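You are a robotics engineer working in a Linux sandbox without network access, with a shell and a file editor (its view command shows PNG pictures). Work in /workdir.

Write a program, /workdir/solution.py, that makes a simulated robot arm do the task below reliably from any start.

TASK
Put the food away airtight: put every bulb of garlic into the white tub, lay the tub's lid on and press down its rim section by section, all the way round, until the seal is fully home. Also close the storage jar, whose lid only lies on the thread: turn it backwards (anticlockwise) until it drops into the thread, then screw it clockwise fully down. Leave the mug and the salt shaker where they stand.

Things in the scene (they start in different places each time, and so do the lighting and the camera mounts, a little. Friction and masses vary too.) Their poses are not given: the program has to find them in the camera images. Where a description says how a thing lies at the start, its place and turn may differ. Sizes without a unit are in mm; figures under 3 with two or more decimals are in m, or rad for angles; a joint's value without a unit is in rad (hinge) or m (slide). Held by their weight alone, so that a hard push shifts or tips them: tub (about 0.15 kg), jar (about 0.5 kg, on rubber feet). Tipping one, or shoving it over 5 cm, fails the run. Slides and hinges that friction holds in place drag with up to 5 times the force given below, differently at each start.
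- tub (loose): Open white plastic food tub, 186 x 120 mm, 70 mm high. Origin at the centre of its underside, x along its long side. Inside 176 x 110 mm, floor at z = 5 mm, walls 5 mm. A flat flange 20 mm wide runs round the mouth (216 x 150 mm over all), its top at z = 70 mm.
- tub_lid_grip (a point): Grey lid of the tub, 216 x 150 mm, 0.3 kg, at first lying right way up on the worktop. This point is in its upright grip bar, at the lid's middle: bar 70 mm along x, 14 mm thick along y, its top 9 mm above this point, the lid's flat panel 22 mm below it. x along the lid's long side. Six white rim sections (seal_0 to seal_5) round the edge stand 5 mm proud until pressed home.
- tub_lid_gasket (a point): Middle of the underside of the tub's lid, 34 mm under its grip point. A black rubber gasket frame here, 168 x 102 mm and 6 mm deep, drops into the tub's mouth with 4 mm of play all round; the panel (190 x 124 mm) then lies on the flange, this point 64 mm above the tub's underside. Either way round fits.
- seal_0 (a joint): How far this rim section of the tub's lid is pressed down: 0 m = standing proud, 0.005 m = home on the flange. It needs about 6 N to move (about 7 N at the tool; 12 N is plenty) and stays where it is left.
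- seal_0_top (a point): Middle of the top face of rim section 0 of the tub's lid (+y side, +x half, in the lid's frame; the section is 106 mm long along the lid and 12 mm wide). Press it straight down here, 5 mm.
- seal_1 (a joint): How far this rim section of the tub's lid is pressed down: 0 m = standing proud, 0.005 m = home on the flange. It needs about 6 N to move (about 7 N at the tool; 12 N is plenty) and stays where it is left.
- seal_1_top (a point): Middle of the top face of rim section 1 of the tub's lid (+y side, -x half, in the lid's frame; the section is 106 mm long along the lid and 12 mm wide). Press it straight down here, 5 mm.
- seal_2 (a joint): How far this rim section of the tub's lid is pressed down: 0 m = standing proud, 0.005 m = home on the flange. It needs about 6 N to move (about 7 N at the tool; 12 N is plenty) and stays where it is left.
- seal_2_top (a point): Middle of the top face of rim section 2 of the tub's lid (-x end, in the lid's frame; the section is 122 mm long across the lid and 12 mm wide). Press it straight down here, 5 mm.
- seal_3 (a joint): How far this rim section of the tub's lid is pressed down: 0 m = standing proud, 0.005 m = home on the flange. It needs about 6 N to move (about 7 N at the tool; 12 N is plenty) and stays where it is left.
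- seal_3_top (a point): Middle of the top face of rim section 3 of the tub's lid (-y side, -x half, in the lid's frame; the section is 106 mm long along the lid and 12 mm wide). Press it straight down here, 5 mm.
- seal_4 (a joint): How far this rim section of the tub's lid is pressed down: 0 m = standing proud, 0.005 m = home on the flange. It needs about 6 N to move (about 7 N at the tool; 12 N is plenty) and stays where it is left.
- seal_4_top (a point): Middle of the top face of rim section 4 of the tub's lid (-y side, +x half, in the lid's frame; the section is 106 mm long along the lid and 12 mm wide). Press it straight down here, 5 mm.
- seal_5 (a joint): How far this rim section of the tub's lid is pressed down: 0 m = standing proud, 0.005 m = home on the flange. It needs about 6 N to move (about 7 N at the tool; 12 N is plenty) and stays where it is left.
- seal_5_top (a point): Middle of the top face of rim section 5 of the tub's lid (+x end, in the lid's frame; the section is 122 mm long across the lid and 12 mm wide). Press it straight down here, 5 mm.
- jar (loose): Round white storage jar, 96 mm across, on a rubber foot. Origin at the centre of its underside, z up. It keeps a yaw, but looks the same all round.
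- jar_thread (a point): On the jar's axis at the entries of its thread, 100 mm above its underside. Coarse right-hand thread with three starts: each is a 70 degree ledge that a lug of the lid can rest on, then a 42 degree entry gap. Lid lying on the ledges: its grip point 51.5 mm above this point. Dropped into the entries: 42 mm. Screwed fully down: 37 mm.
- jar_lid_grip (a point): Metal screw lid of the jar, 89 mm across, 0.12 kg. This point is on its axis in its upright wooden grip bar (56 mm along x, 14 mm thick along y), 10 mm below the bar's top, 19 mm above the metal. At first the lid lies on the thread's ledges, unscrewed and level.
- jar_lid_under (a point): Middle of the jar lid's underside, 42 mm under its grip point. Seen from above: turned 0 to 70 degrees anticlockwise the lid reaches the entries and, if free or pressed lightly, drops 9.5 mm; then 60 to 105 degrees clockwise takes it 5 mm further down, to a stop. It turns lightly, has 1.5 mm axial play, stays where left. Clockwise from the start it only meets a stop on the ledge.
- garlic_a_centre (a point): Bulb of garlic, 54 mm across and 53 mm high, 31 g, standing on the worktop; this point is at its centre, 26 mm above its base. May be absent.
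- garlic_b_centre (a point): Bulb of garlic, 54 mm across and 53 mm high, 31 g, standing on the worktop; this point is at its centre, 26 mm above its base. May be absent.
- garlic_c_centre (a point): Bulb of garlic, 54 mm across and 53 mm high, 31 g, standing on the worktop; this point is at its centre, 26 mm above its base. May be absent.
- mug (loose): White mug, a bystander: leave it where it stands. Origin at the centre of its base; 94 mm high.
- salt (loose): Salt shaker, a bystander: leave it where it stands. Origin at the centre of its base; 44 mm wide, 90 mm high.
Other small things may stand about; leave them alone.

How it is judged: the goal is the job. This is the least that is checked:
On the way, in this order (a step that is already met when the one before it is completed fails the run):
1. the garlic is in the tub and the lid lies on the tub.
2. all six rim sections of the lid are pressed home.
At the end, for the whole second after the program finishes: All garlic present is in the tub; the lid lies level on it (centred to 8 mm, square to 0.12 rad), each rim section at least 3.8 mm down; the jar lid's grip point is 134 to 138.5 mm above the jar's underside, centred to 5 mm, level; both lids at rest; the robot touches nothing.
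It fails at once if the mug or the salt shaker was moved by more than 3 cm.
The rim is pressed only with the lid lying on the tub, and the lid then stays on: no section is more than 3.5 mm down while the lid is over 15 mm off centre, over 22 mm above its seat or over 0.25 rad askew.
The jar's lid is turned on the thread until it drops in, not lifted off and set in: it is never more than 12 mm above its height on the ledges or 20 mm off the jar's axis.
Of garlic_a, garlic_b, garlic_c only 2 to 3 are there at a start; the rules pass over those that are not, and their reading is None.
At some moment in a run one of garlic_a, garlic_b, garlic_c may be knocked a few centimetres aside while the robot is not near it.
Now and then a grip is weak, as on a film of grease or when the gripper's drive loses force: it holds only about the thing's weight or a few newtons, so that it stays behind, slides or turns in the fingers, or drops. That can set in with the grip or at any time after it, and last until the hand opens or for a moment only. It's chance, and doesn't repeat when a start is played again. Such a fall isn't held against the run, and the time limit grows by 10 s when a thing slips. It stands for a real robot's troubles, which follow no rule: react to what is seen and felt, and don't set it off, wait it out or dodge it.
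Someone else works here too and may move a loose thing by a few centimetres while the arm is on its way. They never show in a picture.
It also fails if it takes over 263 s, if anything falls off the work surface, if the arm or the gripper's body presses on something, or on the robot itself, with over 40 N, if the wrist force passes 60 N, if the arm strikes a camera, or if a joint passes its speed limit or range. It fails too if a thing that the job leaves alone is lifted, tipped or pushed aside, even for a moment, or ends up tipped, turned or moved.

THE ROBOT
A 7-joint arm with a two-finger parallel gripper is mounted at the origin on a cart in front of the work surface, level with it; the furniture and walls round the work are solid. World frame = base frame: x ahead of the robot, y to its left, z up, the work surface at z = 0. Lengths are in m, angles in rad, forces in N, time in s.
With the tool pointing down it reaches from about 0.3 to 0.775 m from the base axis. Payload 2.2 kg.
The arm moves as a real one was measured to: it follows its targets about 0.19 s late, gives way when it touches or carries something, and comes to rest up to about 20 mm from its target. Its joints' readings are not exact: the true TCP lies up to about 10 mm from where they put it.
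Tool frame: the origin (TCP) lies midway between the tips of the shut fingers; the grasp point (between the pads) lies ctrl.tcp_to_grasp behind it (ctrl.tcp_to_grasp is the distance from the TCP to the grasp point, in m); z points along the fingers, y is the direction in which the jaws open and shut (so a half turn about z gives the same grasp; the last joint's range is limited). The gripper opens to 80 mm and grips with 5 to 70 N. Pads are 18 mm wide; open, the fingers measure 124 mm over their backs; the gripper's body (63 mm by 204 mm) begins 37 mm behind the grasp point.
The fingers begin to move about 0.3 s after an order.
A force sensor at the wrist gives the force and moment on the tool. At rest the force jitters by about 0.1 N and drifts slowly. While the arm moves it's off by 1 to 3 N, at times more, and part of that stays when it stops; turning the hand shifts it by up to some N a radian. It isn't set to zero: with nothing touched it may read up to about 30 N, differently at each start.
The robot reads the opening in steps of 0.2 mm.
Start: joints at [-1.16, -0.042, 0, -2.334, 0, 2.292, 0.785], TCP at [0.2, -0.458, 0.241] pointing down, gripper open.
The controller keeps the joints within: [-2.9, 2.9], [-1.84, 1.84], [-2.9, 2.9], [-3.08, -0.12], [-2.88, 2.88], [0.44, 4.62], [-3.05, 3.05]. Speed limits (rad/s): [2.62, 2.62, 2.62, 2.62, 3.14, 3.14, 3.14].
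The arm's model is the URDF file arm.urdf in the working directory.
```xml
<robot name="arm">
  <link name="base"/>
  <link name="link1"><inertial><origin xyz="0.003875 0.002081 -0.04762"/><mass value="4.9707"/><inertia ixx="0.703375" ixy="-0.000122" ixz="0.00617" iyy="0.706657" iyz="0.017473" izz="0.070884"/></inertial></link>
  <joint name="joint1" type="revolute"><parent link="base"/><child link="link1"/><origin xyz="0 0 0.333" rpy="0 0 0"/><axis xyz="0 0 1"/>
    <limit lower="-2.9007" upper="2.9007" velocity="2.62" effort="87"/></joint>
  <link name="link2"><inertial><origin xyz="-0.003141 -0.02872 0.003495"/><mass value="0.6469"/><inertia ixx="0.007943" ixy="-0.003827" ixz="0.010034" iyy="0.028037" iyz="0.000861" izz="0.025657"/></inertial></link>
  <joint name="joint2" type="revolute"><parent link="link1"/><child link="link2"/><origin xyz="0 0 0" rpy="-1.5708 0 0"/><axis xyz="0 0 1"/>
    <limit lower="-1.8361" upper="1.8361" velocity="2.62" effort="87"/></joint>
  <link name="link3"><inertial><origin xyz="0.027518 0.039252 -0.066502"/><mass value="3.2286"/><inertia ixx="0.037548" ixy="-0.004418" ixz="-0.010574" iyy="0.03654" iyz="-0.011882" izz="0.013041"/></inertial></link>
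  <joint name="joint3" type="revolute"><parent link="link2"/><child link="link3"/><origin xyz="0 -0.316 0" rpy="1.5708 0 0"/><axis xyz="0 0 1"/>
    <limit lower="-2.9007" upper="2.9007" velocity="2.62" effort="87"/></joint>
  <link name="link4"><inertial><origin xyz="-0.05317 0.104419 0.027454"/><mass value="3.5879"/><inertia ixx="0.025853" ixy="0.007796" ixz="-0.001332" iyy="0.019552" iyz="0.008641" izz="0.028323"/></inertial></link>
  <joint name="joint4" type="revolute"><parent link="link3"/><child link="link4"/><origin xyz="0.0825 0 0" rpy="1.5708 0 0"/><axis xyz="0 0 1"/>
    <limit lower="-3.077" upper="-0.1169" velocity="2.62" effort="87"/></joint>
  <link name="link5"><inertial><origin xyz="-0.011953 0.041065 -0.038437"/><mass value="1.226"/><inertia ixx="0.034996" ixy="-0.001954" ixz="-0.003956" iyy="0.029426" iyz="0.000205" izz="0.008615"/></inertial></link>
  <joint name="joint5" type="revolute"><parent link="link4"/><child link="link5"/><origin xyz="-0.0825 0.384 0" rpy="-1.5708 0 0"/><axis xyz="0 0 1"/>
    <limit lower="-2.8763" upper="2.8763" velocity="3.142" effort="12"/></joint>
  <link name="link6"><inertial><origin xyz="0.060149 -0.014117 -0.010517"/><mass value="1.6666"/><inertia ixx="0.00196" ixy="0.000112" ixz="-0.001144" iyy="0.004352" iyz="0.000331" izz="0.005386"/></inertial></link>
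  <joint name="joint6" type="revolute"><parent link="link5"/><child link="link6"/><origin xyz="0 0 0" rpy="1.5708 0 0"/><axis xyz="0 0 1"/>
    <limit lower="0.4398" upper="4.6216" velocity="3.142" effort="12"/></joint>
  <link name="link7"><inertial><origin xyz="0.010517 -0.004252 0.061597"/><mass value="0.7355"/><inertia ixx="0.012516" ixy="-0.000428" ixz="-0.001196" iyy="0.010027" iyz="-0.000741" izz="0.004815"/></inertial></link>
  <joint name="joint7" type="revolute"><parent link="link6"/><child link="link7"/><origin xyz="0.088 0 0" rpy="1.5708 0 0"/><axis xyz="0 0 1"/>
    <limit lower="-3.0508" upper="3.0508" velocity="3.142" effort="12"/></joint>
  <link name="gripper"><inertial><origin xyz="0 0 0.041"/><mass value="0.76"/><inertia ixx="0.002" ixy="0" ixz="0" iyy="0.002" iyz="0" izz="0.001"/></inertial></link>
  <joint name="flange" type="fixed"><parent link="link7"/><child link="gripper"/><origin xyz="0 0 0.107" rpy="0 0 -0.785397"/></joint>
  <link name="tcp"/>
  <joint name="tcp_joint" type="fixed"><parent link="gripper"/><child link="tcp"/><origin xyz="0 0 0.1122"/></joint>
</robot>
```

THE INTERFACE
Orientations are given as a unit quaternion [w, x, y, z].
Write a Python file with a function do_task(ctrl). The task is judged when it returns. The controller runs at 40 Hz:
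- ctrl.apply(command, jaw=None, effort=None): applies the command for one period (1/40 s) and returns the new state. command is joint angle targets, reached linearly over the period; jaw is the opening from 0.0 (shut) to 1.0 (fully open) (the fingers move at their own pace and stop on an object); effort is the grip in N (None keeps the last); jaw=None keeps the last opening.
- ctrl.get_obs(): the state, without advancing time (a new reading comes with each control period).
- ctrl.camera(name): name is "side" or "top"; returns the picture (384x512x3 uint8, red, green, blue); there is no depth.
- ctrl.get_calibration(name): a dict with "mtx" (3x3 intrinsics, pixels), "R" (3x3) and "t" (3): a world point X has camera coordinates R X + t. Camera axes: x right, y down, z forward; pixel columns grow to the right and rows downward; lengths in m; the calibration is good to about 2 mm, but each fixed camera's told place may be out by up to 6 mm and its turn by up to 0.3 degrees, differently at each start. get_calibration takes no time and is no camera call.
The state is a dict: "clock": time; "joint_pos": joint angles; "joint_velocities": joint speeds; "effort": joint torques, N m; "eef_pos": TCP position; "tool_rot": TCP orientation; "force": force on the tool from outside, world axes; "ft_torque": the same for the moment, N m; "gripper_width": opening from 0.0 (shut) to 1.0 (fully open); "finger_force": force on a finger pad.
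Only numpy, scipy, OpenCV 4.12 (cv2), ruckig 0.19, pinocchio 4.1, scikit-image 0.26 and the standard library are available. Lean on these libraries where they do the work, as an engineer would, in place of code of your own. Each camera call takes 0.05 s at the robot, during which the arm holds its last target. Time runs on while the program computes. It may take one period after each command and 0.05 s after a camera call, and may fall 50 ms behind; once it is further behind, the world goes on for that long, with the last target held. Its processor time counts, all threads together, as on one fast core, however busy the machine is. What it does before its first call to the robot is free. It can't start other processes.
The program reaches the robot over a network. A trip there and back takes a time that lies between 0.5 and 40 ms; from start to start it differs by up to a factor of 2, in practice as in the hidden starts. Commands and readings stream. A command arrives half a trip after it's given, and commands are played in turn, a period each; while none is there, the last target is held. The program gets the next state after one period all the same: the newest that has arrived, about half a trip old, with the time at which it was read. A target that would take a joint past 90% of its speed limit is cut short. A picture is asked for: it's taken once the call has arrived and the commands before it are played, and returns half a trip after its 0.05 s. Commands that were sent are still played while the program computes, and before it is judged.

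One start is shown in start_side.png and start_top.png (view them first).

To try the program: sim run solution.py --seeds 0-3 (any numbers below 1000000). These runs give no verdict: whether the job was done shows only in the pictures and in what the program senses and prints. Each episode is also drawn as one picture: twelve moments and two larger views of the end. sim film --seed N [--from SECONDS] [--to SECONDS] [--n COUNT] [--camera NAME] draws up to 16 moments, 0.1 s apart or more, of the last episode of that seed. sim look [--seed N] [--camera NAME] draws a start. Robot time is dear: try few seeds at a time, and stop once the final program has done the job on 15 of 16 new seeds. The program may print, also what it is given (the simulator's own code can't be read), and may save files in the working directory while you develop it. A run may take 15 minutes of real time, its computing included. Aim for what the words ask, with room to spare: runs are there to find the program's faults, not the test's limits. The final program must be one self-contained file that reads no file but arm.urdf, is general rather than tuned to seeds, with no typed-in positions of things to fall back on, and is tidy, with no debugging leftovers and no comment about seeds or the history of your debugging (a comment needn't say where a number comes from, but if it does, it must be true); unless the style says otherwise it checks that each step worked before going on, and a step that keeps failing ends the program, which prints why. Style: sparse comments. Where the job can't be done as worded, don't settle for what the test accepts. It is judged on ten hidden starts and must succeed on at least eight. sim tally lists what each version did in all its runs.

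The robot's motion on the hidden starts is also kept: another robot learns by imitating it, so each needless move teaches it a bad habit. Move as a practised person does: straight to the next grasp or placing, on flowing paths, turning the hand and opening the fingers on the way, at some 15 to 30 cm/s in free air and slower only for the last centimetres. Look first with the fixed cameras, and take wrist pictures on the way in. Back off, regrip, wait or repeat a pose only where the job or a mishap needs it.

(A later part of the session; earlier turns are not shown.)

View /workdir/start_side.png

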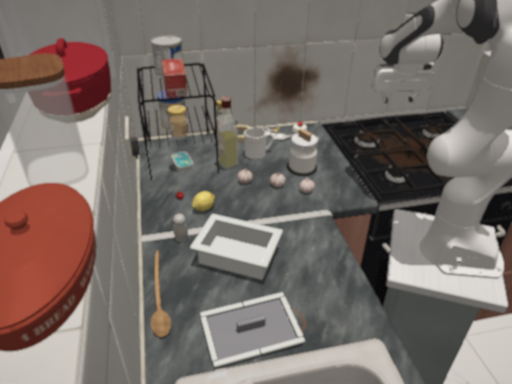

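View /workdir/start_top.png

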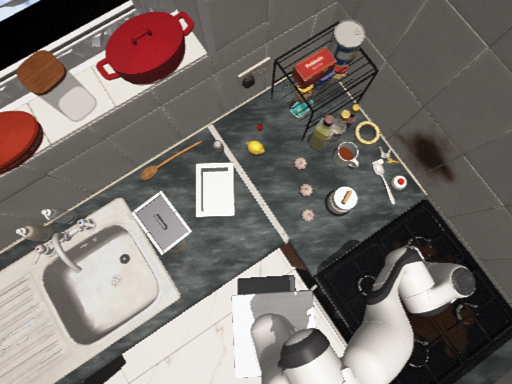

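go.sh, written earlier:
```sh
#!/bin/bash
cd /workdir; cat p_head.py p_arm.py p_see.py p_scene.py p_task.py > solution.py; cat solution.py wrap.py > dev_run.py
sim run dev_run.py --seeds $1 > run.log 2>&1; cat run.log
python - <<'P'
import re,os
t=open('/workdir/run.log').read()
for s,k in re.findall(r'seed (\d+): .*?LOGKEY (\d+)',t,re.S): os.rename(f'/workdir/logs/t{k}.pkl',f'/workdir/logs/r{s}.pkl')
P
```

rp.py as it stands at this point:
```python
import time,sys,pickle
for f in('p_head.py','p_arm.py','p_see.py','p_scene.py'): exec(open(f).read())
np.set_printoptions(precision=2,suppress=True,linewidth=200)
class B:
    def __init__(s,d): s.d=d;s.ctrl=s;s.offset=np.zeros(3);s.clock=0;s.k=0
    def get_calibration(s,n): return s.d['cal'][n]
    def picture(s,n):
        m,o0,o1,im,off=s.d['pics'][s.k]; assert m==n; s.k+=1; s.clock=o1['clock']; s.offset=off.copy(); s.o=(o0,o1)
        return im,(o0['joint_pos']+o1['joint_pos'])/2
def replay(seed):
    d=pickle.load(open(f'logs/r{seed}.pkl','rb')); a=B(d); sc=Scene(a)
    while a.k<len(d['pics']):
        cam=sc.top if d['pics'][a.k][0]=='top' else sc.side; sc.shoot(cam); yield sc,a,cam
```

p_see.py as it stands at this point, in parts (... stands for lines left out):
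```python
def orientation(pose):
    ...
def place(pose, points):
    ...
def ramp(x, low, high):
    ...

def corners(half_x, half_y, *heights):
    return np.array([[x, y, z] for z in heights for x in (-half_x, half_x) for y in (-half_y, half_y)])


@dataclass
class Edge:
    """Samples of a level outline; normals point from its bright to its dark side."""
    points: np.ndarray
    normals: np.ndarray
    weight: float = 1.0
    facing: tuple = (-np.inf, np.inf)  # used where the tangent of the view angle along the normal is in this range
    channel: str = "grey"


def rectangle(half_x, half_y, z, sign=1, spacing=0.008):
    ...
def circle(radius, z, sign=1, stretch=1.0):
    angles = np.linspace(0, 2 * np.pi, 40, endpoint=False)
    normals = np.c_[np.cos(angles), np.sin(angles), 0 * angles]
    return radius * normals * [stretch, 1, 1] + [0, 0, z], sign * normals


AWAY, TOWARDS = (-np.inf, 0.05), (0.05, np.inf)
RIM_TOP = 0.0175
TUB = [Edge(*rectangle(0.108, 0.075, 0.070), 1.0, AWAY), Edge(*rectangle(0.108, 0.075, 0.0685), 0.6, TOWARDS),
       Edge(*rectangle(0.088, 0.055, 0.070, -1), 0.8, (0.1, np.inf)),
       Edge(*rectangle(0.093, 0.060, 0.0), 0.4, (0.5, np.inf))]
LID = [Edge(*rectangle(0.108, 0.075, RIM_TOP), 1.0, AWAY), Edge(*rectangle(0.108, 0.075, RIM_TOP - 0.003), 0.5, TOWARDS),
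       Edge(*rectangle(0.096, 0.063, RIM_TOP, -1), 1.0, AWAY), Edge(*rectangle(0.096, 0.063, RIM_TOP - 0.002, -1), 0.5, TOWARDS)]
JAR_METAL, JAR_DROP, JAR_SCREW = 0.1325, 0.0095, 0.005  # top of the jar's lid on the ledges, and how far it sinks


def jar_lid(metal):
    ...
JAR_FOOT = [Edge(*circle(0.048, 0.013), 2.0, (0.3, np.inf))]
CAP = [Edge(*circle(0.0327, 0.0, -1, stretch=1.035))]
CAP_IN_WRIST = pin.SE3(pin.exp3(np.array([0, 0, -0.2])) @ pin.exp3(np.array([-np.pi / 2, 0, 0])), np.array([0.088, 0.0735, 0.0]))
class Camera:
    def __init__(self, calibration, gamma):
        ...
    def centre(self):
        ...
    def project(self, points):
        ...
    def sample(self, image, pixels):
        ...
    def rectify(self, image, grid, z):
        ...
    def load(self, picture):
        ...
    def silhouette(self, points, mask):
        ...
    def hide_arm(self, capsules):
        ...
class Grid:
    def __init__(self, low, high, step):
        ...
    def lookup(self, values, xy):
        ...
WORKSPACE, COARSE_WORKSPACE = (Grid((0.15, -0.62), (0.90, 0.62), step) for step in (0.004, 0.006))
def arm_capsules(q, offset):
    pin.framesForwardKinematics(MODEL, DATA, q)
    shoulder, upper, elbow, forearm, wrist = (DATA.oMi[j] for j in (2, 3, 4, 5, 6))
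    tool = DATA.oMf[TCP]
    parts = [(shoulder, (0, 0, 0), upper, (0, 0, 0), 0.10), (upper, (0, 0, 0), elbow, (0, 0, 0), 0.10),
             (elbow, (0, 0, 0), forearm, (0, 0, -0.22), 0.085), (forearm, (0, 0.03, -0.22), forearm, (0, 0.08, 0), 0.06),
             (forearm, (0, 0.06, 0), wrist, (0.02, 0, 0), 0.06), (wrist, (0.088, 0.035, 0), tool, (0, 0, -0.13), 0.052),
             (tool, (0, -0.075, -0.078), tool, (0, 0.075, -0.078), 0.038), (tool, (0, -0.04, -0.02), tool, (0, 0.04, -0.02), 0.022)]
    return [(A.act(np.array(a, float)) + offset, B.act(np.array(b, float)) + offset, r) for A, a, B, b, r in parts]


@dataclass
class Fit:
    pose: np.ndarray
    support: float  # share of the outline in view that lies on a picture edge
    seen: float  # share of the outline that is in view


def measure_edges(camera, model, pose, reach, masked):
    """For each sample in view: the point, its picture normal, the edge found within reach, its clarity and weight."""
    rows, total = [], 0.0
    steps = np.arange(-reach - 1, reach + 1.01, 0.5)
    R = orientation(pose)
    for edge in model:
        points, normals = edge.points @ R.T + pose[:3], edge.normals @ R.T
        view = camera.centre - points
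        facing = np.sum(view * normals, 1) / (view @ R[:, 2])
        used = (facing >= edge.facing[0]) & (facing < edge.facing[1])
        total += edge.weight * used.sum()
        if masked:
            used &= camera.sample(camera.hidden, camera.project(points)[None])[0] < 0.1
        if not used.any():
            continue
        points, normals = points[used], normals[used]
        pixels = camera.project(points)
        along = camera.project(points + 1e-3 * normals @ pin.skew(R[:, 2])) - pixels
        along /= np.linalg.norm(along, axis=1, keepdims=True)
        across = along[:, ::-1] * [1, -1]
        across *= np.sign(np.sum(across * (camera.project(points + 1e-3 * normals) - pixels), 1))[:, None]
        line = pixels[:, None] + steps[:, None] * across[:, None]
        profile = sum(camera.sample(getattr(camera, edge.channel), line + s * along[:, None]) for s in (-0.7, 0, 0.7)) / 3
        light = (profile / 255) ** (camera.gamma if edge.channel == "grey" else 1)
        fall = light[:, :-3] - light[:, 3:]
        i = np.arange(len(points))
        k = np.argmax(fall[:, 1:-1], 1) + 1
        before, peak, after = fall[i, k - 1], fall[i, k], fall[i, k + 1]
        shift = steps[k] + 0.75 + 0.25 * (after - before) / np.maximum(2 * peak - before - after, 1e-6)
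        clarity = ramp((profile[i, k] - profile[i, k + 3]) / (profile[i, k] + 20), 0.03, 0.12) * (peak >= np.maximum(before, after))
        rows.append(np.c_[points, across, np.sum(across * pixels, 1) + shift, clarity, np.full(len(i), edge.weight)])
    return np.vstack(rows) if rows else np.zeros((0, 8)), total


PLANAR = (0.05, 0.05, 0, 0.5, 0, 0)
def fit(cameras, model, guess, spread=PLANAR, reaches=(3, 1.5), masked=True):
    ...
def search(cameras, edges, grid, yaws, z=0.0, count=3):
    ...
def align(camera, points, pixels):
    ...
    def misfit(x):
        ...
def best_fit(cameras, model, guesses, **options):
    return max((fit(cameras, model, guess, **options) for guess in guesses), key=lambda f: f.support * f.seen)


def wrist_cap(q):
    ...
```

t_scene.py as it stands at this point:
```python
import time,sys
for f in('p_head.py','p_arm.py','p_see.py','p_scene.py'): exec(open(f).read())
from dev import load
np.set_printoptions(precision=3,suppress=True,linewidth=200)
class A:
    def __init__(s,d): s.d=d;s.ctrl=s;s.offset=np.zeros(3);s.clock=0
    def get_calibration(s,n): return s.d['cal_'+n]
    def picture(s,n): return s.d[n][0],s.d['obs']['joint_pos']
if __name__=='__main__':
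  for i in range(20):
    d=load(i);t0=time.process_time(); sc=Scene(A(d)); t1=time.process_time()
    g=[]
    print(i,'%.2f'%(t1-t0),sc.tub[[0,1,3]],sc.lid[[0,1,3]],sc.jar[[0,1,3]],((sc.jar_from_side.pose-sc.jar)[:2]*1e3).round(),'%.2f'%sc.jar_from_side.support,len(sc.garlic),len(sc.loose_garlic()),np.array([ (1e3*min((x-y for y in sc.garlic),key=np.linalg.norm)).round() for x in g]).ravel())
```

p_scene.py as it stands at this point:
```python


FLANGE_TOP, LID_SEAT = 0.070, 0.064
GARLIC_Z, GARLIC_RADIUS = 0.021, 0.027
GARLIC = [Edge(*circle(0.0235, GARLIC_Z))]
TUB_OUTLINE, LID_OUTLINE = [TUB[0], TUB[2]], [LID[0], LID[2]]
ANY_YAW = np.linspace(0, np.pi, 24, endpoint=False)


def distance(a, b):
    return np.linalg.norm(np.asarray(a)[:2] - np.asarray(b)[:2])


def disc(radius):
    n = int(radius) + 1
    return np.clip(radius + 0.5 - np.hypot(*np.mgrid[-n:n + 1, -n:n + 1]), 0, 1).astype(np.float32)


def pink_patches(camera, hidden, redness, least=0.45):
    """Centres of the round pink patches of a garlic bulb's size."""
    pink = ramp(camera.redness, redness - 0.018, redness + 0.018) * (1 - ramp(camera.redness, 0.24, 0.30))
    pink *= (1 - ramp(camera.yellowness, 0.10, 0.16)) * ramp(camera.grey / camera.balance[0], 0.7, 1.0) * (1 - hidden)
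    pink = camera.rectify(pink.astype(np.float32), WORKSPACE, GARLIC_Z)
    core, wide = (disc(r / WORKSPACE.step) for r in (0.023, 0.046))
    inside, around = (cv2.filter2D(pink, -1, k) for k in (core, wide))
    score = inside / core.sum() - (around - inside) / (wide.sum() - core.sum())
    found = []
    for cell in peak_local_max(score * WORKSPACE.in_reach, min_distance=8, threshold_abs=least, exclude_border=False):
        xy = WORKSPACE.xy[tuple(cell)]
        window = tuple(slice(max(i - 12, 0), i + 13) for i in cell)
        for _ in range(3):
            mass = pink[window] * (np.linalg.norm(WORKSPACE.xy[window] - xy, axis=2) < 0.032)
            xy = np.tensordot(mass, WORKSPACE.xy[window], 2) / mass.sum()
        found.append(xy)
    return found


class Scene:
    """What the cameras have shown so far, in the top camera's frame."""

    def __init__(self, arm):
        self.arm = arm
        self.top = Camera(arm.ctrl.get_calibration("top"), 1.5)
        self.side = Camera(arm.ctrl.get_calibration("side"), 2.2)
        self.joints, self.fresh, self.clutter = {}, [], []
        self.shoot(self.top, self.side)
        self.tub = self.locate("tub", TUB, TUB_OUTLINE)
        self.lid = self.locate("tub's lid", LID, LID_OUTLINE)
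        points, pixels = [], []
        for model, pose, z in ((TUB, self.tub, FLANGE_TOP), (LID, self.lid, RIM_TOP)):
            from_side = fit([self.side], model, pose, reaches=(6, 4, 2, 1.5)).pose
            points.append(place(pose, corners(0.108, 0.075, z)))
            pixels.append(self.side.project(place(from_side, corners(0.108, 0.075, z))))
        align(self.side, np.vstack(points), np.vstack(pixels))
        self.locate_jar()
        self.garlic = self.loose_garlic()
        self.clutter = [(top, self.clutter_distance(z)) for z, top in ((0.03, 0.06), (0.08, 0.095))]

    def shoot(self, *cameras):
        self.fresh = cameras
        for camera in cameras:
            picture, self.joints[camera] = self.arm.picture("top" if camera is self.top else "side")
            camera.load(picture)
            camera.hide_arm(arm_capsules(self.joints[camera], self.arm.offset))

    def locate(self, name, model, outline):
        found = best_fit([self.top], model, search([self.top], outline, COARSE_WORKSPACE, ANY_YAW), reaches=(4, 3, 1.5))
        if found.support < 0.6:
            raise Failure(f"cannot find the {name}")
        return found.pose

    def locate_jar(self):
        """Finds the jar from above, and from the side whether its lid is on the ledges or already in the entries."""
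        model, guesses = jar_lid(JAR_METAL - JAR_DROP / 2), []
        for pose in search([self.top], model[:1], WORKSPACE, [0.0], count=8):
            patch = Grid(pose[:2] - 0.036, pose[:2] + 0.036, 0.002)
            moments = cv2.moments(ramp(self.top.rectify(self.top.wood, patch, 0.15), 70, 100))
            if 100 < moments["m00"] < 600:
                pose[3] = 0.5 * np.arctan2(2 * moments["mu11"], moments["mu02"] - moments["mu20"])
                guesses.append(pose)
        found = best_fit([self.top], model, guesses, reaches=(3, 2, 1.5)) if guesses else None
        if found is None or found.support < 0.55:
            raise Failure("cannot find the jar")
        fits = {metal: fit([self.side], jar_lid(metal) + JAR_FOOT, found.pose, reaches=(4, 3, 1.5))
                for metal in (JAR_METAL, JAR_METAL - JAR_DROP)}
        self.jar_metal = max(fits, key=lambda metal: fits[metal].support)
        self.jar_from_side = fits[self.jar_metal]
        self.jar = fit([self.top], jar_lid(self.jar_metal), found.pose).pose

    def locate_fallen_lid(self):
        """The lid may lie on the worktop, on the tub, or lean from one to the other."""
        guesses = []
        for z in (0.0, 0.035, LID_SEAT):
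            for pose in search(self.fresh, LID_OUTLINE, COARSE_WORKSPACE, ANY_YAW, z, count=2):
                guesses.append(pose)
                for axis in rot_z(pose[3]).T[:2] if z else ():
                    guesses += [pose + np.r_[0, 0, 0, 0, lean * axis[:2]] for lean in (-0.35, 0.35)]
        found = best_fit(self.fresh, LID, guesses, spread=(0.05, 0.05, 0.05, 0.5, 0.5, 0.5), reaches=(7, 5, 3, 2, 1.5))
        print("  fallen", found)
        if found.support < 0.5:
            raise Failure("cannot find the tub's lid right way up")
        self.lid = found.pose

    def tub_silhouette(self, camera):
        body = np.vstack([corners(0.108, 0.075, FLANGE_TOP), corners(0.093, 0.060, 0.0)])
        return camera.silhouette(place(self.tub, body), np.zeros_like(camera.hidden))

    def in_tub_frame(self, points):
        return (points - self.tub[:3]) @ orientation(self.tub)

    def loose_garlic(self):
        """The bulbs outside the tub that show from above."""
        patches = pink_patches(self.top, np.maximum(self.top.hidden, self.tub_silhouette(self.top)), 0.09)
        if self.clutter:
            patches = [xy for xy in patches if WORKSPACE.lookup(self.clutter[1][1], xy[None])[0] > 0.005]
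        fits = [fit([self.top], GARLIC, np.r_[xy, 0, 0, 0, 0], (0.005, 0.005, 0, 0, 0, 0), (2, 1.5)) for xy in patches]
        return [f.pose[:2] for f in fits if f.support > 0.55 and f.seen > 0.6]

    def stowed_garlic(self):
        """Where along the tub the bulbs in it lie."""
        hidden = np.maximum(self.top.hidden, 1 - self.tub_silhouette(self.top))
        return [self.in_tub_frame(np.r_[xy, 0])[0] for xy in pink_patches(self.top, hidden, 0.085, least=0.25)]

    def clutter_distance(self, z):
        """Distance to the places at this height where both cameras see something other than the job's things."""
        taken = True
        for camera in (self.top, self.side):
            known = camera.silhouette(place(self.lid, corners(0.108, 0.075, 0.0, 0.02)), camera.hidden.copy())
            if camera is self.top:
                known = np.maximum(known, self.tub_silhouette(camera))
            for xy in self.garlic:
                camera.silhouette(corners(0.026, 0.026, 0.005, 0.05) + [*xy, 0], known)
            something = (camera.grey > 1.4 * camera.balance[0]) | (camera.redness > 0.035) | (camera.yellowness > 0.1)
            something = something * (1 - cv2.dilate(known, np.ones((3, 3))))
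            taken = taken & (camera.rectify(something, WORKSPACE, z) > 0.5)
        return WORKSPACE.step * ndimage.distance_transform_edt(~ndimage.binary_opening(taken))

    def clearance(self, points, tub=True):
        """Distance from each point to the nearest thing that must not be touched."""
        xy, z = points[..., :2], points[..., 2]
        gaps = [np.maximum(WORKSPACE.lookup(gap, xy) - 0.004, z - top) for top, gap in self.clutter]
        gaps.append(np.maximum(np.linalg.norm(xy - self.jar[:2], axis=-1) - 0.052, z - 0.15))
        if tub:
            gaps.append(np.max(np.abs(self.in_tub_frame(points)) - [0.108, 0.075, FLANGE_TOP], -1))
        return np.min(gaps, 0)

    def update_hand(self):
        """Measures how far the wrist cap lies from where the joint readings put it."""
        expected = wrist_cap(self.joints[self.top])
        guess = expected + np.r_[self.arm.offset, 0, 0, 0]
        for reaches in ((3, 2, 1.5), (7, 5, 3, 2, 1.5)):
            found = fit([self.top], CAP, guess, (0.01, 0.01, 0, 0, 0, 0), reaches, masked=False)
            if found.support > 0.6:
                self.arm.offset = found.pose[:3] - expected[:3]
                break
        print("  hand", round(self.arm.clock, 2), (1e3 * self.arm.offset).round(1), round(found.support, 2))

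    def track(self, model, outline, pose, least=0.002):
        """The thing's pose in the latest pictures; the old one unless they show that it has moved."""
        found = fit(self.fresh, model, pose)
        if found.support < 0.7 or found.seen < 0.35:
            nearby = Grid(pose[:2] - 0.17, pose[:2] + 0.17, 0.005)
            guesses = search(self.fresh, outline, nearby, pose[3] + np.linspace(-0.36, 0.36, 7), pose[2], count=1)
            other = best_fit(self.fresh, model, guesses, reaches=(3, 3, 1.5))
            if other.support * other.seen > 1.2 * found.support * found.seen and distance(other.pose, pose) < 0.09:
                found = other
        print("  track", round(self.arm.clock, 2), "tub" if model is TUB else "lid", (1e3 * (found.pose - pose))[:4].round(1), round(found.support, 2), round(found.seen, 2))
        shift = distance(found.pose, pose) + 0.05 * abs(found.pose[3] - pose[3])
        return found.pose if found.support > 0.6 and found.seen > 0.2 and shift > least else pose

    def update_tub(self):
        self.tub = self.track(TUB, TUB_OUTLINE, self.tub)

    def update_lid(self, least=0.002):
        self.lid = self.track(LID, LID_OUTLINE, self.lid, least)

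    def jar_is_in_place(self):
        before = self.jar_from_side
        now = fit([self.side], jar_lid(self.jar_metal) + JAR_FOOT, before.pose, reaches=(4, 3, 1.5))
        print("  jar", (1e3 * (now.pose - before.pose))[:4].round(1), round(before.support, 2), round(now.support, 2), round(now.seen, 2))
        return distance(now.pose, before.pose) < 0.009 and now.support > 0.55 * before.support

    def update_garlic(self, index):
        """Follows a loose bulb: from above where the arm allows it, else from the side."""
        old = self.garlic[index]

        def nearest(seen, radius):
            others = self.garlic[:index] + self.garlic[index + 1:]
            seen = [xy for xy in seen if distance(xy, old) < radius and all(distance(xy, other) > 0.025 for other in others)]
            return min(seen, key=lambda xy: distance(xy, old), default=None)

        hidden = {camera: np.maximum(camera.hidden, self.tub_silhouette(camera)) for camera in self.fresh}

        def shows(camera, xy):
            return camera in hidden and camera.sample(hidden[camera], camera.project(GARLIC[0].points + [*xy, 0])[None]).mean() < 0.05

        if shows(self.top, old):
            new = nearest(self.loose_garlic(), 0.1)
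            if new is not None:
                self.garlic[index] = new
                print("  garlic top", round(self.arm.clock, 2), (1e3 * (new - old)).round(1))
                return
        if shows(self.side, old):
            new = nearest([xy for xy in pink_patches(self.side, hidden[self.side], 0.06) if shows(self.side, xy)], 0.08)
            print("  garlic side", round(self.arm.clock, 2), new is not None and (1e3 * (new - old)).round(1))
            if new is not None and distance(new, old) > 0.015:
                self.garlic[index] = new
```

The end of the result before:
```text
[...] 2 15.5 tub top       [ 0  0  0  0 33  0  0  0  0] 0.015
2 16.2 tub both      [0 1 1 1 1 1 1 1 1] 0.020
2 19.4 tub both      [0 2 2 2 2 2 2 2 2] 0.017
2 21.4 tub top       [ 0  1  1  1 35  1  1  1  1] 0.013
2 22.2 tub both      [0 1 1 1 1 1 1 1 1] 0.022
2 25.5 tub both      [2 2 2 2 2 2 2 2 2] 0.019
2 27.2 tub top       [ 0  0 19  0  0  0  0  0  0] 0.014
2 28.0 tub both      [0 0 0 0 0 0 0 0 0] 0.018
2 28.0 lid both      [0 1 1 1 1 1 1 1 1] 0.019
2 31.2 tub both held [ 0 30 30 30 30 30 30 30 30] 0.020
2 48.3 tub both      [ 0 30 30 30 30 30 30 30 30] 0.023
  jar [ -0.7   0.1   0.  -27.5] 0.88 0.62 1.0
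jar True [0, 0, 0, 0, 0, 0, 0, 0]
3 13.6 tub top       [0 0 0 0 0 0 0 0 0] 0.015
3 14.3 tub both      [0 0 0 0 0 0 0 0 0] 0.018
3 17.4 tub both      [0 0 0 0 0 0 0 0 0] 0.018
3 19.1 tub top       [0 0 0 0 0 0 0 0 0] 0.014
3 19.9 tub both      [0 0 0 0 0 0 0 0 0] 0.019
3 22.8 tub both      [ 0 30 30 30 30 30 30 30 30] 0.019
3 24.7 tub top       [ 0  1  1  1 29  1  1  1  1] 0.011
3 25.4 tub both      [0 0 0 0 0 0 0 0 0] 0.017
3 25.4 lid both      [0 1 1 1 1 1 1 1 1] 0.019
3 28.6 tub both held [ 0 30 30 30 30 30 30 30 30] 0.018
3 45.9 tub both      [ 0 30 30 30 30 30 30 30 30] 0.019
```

```bash
cd /workdir; cat > t_v.py <<'E'
from rp import *
out=[]
for seed,ts in((2,(31.2,19.4)),(3,(28.6,22.8))):
    L=pickle.load(open(f'logs/r{seed}.pkl','rb'))['log']; T=np.array([l['clock'] for l in L])
    for sc,a,cam in replay(seed):
        if min(abs(a.clock-t+.05) for t in ts)<.12:
            l=L[np.searchsorted(T,a.clock)]; p=l['eef_pos']+l['off']
            if l['gripper_width']<.3: cam.silhouette(place(np.r_[p-[0,0,.021],l['ref'][3],0,0],corners(.113,.08,0,RIM_TOP+.005)),cam.hidden)
            im=a.d['pics'][a.k-1][3][...,::-1]; c=np.round(cam.project(sc.tub[:3]+[0,0,.06])).astype(int)
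            big=cv2.resize(im,None,fx=4,fy=4,interpolation=cv2.INTER_CUBIC)
            cs,_=cv2.findContours(cv2.resize(cam.hidden,None,fx=4,fy=4).round().astype(np.uint8),cv2.RETR_LIST,cv2.CHAIN_APPROX_NONE); cv2.drawContours(big,cs,-1,(0,255,0),1)
            r,_=measure_edges(cam,TUB,sc.tub,1.5,True)
            for u,k in zip(cam.project(r[:,:3]),r[:,6]): cv2.circle(big,tuple((u*4+2).astype(int)),2,(0,0,255) if k>.5 else (255,0,0),-1)
            out.append(big[c[1]*4-220:c[1]*4+200,c[0]*4-230:c[0]*4+230])
cv2.imwrite('a.png',np.vstack([np.hstack(out[:4]),np.hstack(out[4:8])]))
E
python t_v.py
```

View /workdir/a.png

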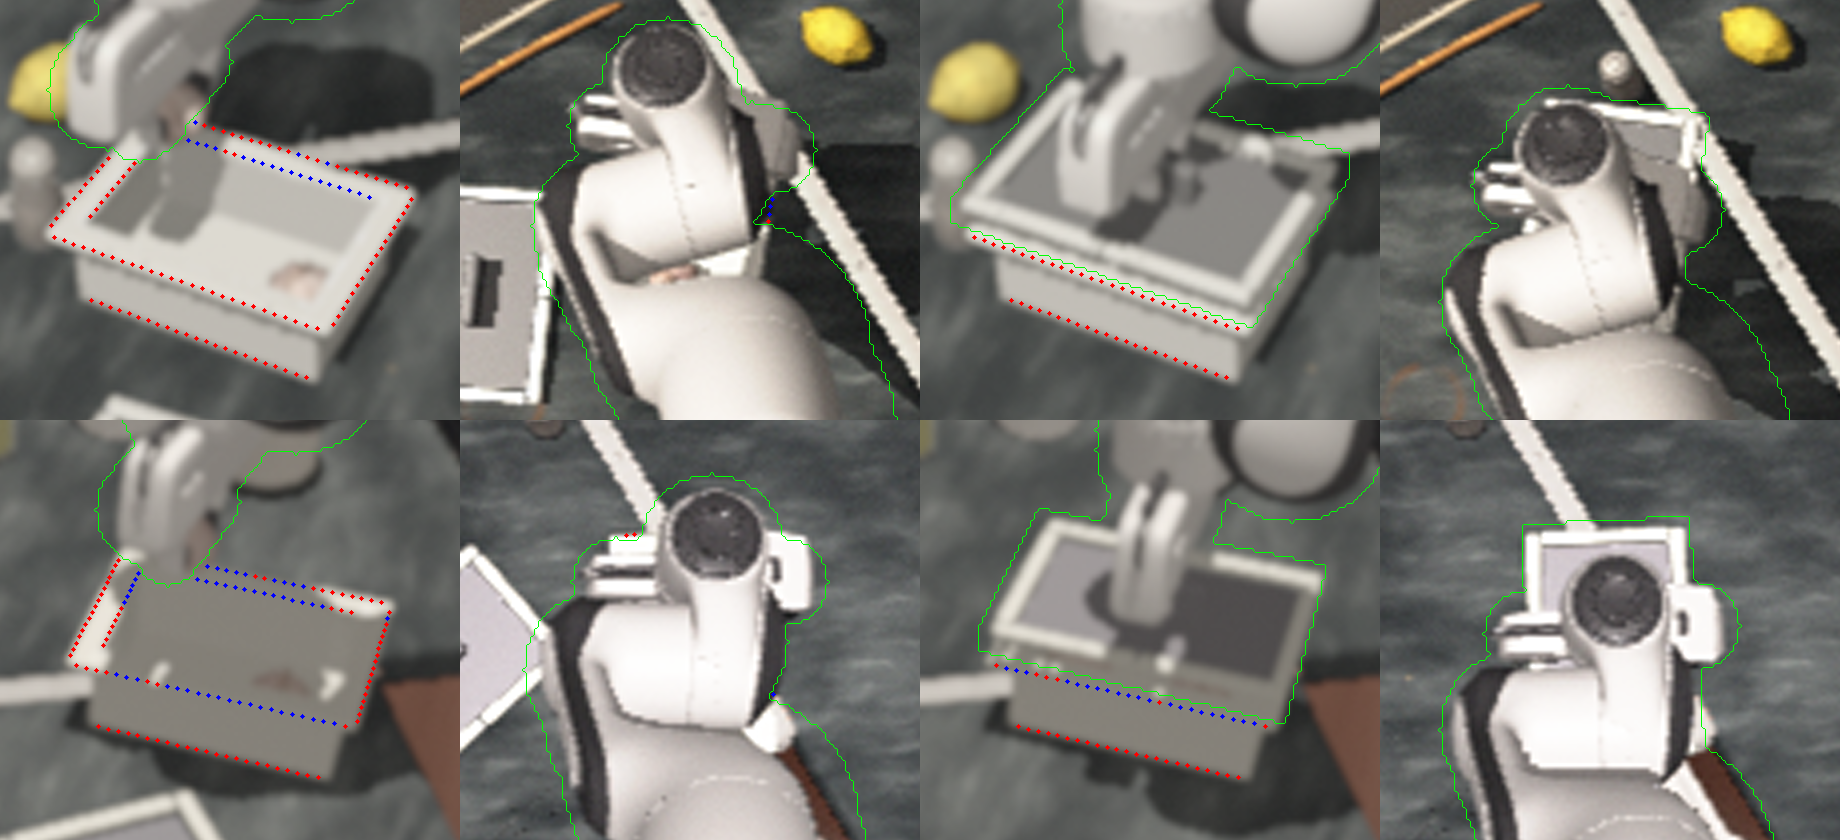

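```bash
cd /workdir; python - <<'E'
s=open('p_see.py').read()
s=s.replace('''    """Samples of a level outline; normals point from its bright to its dark side."""''','''    """Samples of an outline; normals point from its bright to its dark side."""''')
s=s.replace('''    facing: tuple = (-np.inf, np.inf)  # used where the tangent of the view angle along the normal is in this range
    channel: str = "grey"
''','''    facing: tuple = (-np.inf, np.inf)  # used where the tangent of the view angle along the normal is in this range
    channel: str = "grey"
    wall: np.ndarray = None  # for upright edges, the normals of the walls whose facing counts instead
''')
s=s.replace('''RIM_TOP = 0.0175
''','''RIM_TOP = 0.0175
UPRIGHTS = corners(0.093, 0.060, *np.linspace(0.005, 0.04, 8))
''')
s=s.replace("Edge(*rectangle(0.093, 0.060, 0.0), 0.4, (0.5, np.inf))]","""Edge(*rectangle(0.093, 0.060, 0.001), 0.5, (0.4, np.inf)),
       Edge(UPRIGHTS, np.sign(UPRIGHTS) * [1, 0, 0], 1.0, (0.6, np.inf), wall=np.sign(UPRIGHTS) * [0, 1, 0])]""")
s=s.replace("facing = np.sum(view * normals, 1) / (view @ R[:, 2])","facing = np.sum(view * (normals if edge.wall is None else edge.wall @ R.T), 1) / (view @ R[:, 2])")
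s=s.replace("        along = camera.project(points + 1e-3 * normals @ pin.skew(R[:, 2])) - pixels\n","        tangents = np.cross(normals, R[:, 2]) if edge.wall is None else R[:, 2]\n        along = camera.project(points + 1e-3 * tangents) - pixels\n")
s=s.replace('''    seen: float  # share of the outline that is in view
''','''    seen: float  # share of the outline that is in view

    @property
    def score(self):
        return self.seen * (self.support - 0.3)
''').replace("key=lambda f: f.support * f.seen","key=lambda f: f.score")
open('p_see.py','w').write(s)
s=open('p_scene.py').read()
a=s.index("        found = fit(self.fresh, model, pose)");b=s.index("    def update_tub")
s=s[:a]+'''        found = fit(self.fresh, model, pose)
        print("  track", round(self.arm.clock, 2), "tub" if model is TUB else "lid", (1e3 * (found.pose - pose))[:4].round(1), round(found.support, 2), round(found.seen, 2))
        if found.support < 0.9:
            nearby = Grid(pose[:2] - 0.16, pose[:2] + 0.16, 0.005)
            guesses = search(self.fresh, outline, nearby, pose[3] + np.linspace(-0.3, 0.3, 5), pose[2], count=1)
            if found.seen < 0.35:
                guesses = [pose + np.r_[0.028 * rot_z(a)[:2, 0], 0, 0, 0, 0] for a in np.arange(8) * np.pi / 4]
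            other = best_fit(self.fresh, model, guesses, reaches=(5, 3, 1.5))
            if other.support > 0.5 and other.score > 1.2 * found.score + 0.02 and 0.008 < distance(other.pose, pose) < 0.08:
                print("  moved", (1e3 * (other.pose - pose))[:4].round(1), round(other.support, 2), round(other.seen, 2))
                return other.pose
        shift = distance(found.pose, pose) + 0.05 * abs(found.pose[3] - pose[3])
        return found.pose if found.support > 0.6 and shift > (least if found.seen > 0.35 else 0.005) else pose

'''+s[b:]
open('p_scene.py','w').write(s)
E
OMP_NUM_THREADS=1 python t_trk.py 1 2 3
```

```text
  jar [ 0.6  0.   0.  69.5] 0.83 0.83 1.0
jar True [0, 0, 0, 0, 0, 0, 0, 0]
1 11.6 tub top       [0 0 0 0 0 0 0 0 0] 0.012
1 12.3 tub both      [0 1 1 1 1 1 1 1 1] 0.018
1 15.2 tub top       [0 0 0 0 0 0 0 0 0] 0.012
1 15.9 tub both      [0 1 1 1 1 1 1 1 1] 0.016
1 18.6 tub top       [3 3 3 3 3 3 3 3 3] 0.012
1 19.3 tub both      [3 3 3 3 3 3 3 3 3] 0.018
1 22.2 tub top       [3 3 3 3 3 3 3 3 3] 0.015
1 22.9 tub both      [4 4 4 4 4 4 4 4 4] 0.018
1 25.2 tub top       [ 5  5  5  5 30 70 70 30 41] 0.018
1 25.9 tub both      [5 5 5 5 5 5 5 5 5] 0.016
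1 25.9 lid both      [0 0 0 0 0 0 0 0 0] 0.017
1 26.8 tub top       [5 5 5 5 5 5 5 5 5] 0.011
1 26.8 lid top       [0 0 0 0 0 0 0 0 0] 0.024
1 28.7 tub top  held [5 5 5 5 5 5 5 5 5] 0.012
1 29.4 tub both held [ 6 30  6  6  6  6  6  6 30] 0.039
1 29.9 tub top  held [ 0 41 30 30 30 72 48 48 47] 0.022
1 32.6 tub top       [ 8 41  8  8  8  8  8 30  8] 0.018
1 33.6 tub top       [ 6 14  6  6  6 30 30 30  6] 0.015
1 33.6 lid top       [ 0 30 30 30 30 30 30 30 30] 0.013
1 37.5 tub top       [8 8 8 8 8 8 8 8 8] 0.012
1 41.5 tub top       [10 11 11 11 11 11 11 11 11] 0.012
1 45.5 tub top       [11 17 11 11 11 11 11 11 11] 0.011
1 49.5 tub top       [11 11 11 11 11 11 11 11 11] 0.018
1 53.3 tub top       [71 26  5 36 37 71 47 71 30] 0.016
1 57.3 tub top       [ 6 26 22  6 30 60 54 61 47] 0.016
  jar [  1.5   2.2   0.  -52. ] 0.49 0.41 1.0
jar True [0, 0, 0, 0, 0, 0, 0, 0]
2 9.0 tub top       [0 0 0 0 0 0 0 0 0] 0.013
2 9.8 tub both      [0 1 1 1 1 1 1 1 1] 0.019
2 13.3 tub both      [0 2 2 2 2 2 2 2 2] 0.017
2 15.5 tub top       [0 0 0 0 0 0 0 0 0] 0.013
2 16.2 tub both      [0 1 1 1 1 1 1 1 1] 0.018
2 19.4 tub both      [2 2 2 2 2 2 2 2 2] 0.018
2 21.4 tub top       [0 1 1 1 1 1 1 1 1] 0.017
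2 22.2 tub both      [0 1 1 1 1 1 1 1 1] 0.018
2 25.5 tub both      [2 2 2 2 2 2 2 2 2] 0.018
2 27.2 tub top       [0 0 0 0 0 0 0 0 0] 0.015
2 28.0 tub both      [0 0 0 0 0 0 0 0 0] 0.019
2 28.0 lid both      [0 1 1 1 1 1 1 1 1] 0.018
2 31.2 tub both held [0 2 2 2 2 2 2 2 2] 0.040
2 48.3 tub both      [0 2 2 2 2 2 2 2 2] 0.019
  jar [ -0.7   0.1   0.  -26.8] 0.88 0.62 1.0
jar True [0, 0, 0, 0, 0, 0, 0, 0]
3 13.6 tub top       [0 0 0 0 0 0 0 0 0] 0.012
3 14.3 tub both      [0 0 0 0 0 0 0 0 0] 0.018
3 17.4 tub both      [0 0 0 0 0 0 0 0 0] 0.018
3 19.1 tub top       [0 0 0 0 0 0 0 0 0] 0.014
3 19.9 tub both      [0 0 0 0 0 0 0 0 0] 0.019
3 22.8 tub both      [ 0 30 30 30 30  1  1  1 30] 0.019
3 24.7 tub top       [0 1 1 1 1 1 1 1 1] 0.012
3 25.4 tub both      [0 0 0 0 0 0 0 0 0] 0.016
3 25.4 lid both      [0 1 1 1 1 1 1 1 1] 0.018
3 28.6 tub both held [ 0 30  1  1  1  1  1  1  1] 0.044
3 45.9 tub both      [ 0 30 30 30 30 30 30 30 30] 0.018
```

```bash
cd /workdir; python - <<'E'
s=open('p_scene.py').read()
s=s.replace('''        if found.support < 0.9:
            nearby''','''        if found.seen < 0.35 and self.side not in self.fresh:
            return pose
        if found.support < 0.9:
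            nearby''')
s=s.replace('''            guesses = search(self.fresh, outline, nearby, pose[3] + np.linspace(-0.3, 0.3, 5), pose[2], count=1)
            if found.seen < 0.35:
                guesses = [pose''','''            yaws = pose[3] + np.linspace(-0.3, 0.3, 5)
            guesses = search(self.fresh, outline, nearby, yaws, pose[2], count=1) if found.seen >= 0.35 else []
            if found.seen < 0.35 or found.support < 0.5:
                guesses += [pose''')
open('p_scene.py','w').write(s)
E
OMP_NUM_THREADS=1 python t_trk.py 3; ./go.sh 4-7 | grep -v "hand \|  track"
```

```text
  jar [ -0.7   0.1   0.  -26.8] 0.88 0.62 1.0
jar True [0, 0, 0, 0, 0, 0, 0, 0]
3 13.6 tub top       [0 0 0 0 0 0 0 0 0] 0.021
3 14.3 tub both      [0 0 0 0 0 0 0 0 0] 0.052
3 17.4 tub both      [0 0 0 0 0 0 0 0 0] 0.060
3 19.1 tub top       [ 0  0  0  0 30  0  0  0  0] 0.019
3 19.9 tub both      [0 0 0 0 0 0 0 0 0] 0.055
3 22.8 tub both      [0 1 1 1 1 1 1 1 1] 0.053
3 24.7 tub top       [ 0  1  1 30  1  1  1  1  1] 0.017
3 25.4 tub both      [0 0 0 0 0 0 0 0 0] 0.043
3 25.4 lid both      [0 1 1 1 1 1 1 1 1] 0.051
3 28.6 tub both held [0 1 2 1 1 1 1 1 1] 0.037
3 45.9 tub both      [ 0 30 30 30 30 30 30 30 30] 0.064
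seed 4: ran (44.19 s, 0.29 s of it while the program computed)
  peaks (forces smoothed over 0.04 s; joint_speed as a share of its limit): {'wrist_N': 43.31, 'joint_speed': 0.7}
  printed:
      jar [  -1.1    0.     0.  -185.9] 0.83 0.71 1.0
    jar touch 3.2333 0.13150605899388274 0.1325
    jar entry 4.5917 -0.009069201654802156 0.2857433953183601
    jar end 6.3917 True -0.005166748177969818 -1.3849125487695508 [np.float64(0.6874112416355178)] 0.2059565139500947
    grasp 7.1417 [ 0.4424575 -0.1027766] -0.9162978572970233 [0. 0.] 0.01050820873401895
      garlic side 8.24 [0.9 1.2]
    put 12.1333 0.055 0.052 True 0.042497609892579245 0.051105590062111794
    grasp 12.5333 [ 0.54459574 -0.10290251] -0.9162978572970233 [0. 0.] 0.011030381744858054
      garlic top 13.06 [-0.   0.1]
      garlic side 13.85 [1.3 1.1]
    put 17.4417 -0.055 0.052 True 0.042306396629579024 0.05017639751552795
    grasp 17.8417 [ 0.6472191  -0.13425654] -0.130899693899575 [0. 0.] 0.012444112214335402
      garlic top 18.4 [0.1 0. ]
      garlic side 19.19 [-0.9  5.5]
    put 23.1083 0.0 0.052 True 0.0436774794110885 0.04980472049689441
      lid gaps [0.06  0.06  0.051 0.051 0.065 0.065]
    lid grip 26.1333 [-0.00019606  0.00068718 -0.02098711] 0.013566211180124224
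      held 28.3667 [-1.7  0.9  0.  -5.3  5.1  5.3] 0.91 0.47
    lid seat 29.5917 0.095 -0.0009068476614281507 [ 1.12672249e+00  5.17580653e-01  4.63148758e+00  2.79773628e-01
     -3.24009555e-01  1.15508214e-03]
    seal bad 35.0583 0.0795 0.00297714716071501 40.05000000000001
    seal bad 38.7667 0.0795 0.0029609498028599496 40.43524967329409
    seal bad 42.35 0.0795 0.0029788672107252806 40.240049256160894
    Stopped: rim section 4 would not go home
    LOGKEY 07488013
seed 5: ran (44.29 s, 0.32 s of it while the program computed)
  peaks (forces smoothed over 0.04 s; joint_speed as a share of its limit): {'wrist_N': 42.92, 'joint_speed': 0.6}
  printed:
      jar [ -0.2   0.3   0.  -87.3] 0.76 0.75 1.0
    jar touch 3.3583 0.1225017678751423 0.12300000000000001
    jar entry 4.8833 -0.00011437452695312045 0.41839141466478846
    jar end 7.3583 True -0.004932871160032715 -1.9868172517925295 [np.float64(1.2687874770386118)] -0.08214295506035846
    grasp 8.0833 [ 0.43026109 -0.13500743] -0.39269908169872436 [0. 0.] 0.013346006551194986
      garlic top 8.52 [0.1 0.3]
      garlic side 9.3 [-0.9 -6.1]
    put 13.5167 0.055 0.052 True 0.04201385124991558 0.04980472049689441
    grasp 13.9167 [ 0.54493794 -0.15192055] -0.13089969389957523 [0. 0.] 0.013831472369909769
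      garlic top 14.62 [0.  0.1]
      garlic side 15.42 [ 1.  -5.7]
    put 19.3583 -0.055 0.052 True 0.04194452964065312 0.05129142857142857
    grasp 19.7583 [ 0.65861875 -0.11016754] 0.0 [0. 0.] 0.011603757055097433
      garlic top 20.29 [-0.  0.]
      garlic side 21.07 [ 1.1 -6.6]
    put 24.8583 0.0 0.052 True 0.0433804464947099 0.05129142857142857
      lid gaps [0.093 0.093 0.083 0.083 0.079 0.079]
    lid grip 27.925 [-0.0002431   0.00047435 -0.02196768] 0.013566211180124224
      held 30.3083 [-5.4  3.1 -0.1 -3.6 11.3 11. ] 0.88 0.42
    lid seat 31.5833 0.112 0.0019562495973269173 [ 0.580035   -0.65298153  4.34224537 -0.5033133  -0.55090452 -0.03267112]
    seal bad 35.4667 0.08047893560752925 0.0036577413275411114 40.05000000000001
    seal bad 38.825 0.08047893560752925 0.0036482918753245885 40.065418911763274
    seal bad 42.3333 0.08047893560752925 0.0038171313152704917 40.068868811352004
    Stopped: rim section 1 would not go home
    LOGKEY 05922150
seed 6: ran (46.77 s, 0.31 s of it while the program computed)
  peaks (forces smoothed over 0.04 s; joint_speed as a share of its limit): {'wrist_N': 43.03, 'joint_speed': 0.29}; upsets: ['garlic_a knocked at 20.6 s']
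  printed:
      jar [-0.3 -0.5  0.  56.1] 0.74 0.78 1.0
    jar touch 3.1417 0.12215591785703594 0.12300000000000001
    jar entry 4.85 -3.877322235329439e-05 0.5614892791201054
    jar end 6.75 True -0.004177834366770869 -1.4689044897054135 [np.float64(1.1534189730572821)] 0.2208470067615842
    grasp 7.5 [ 0.42347555 -0.1581481 ] -1.9634954084936207 [ 0. -0.] 0.01118562441426383
      garlic side 8.55 [-2.7  3.2]
    put 13.0167 -0.055 0.052 True 0.04206867546887436 0.05091975155279503
    grasp 13.4167 [ 0.55174316 -0.16427603] 0.0 [0. 0.] 0.01381148748454162
      garlic top 14.53 [ 0.  -0.1]
      garlic side 15.32 [-2.8  3.1]
    put 19.5333 0.055 0.052 True 0.04193440801810126 0.050548074534161484
    grasp 19.9333 [ 0.66572923 -0.13431868] -0.13089969389957523 [0. 0.] 0.01366491373986008
      garlic top 20.92 [0. 0.]
      garlic side 21.71 [-3.8  3.3]
    put 26.0 0.0 0.052 True 0.043183795893692464 0.05091975155279503
      lid gaps [0.018 0.018 0.013 0.013 0.021 0.023]
    lid grip 28.775 [-6.31398422e-05 -1.58209631e-04 -2.09775089e-02] 0.013566211180124224
      held 30.7667 [ 0.2 -1.2  0.1  3.3  4.3 -9.4] 0.9 0.53
    lid seat 31.9167 0.095 -0.0005750563805355796 [ 6.03543614e-01  1.76258916e+00  4.80319563e+00 -5.15752211e-02
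     -5.98048520e-03 -2.73468448e-03]
    seal bad 37.425 0.0795 0.00417769761920421 40.05000000000001
    seal bad 41.0583 0.0795 0.004122576883054674 40.19767844268463
    seal bad 44.9167 0.0795 0.004148765707110411 40.04825883201347
    Stopped: rim section 4 would not go home
    LOGKEY 01852702
seed 7: ran (41.24 s, 0.28 s of it while the program computed)
  peaks (forces smoothed over 0.04 s; joint_speed as a share of its limit): {'wrist_N': 41.66, 'joint_speed': 0.51}
  printed:
      jar [-1.3  0.4  0.  98.8] 0.78 0.68 1.0
    jar touch 3.2833 0.1224215459163191 0.12300000000000001
    jar entry 5.2083 -2.220841891881209e-05 0.7400157553496776
    jar end 7.6333 True -0.005025734009697816 -1.9436819004648784 [np.float64(1.2255156355747094)] 0.0650312557499302
    grasp 8.3583 [ 0.45249827 -0.11478887] -0.7853981633974483 [0. 0.] 0.011621528247929152
      garlic side 9.38 [0.7 0.2]
    put 13.275 -0.04 0.052 True 0.04241503801379584 0.05203478260869565
    grasp 13.675 [ 0.53975695 -0.15938112] 0.6544984694978737 [-0.  0.] 0.010955206235770992
      garlic top 14.26 [0.1 0.1]
      garlic side 15.04 [-0.2 -0.7]
    put 18.9417 0.04 0.052 True 0.043462078632801396 0.050548074534161484
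      lid gaps [0.05  0.05  0.041 0.041 0.059 0.059]
    lid grip 21.875 [ 0.00023224  0.00020833 -0.020254  ] 0.013566211180124224
      held 23.9917 [  1.4  -0.    0.2   6.8   5.8 -12. ] 0.91 0.54
    lid seat 25.1417 0.095 -0.0004583453320191194 [ 1.04701093  1.37851134  4.38306661 -0.00463698 -0.13689385  0.0305398 ]
    seal 27.7 81.3 4.5 11.9 15.3
    seal bad 32.2167 0.0795 0.0031760119568707973 40.44514069144692
    seal bad 35.7667 0.0795 0.003284053189530345 40.436723626465756
    seal bad 39.4167 0.0795 0.0034924639917111727 40.03375521869457
    Stopped: rim section 5 would not go home
    LOGKEY 02448968
seed 4 drawn, picture: /workdir/pics/film_30_4.png
seed 5 drawn, picture: /workdir/pics/film_30_5.png
seed 6 drawn, picture: /workdir/pics/film_30_6.png
seed 7 drawn, picture: /workdir/pics/film_30_7.png
4 run
```

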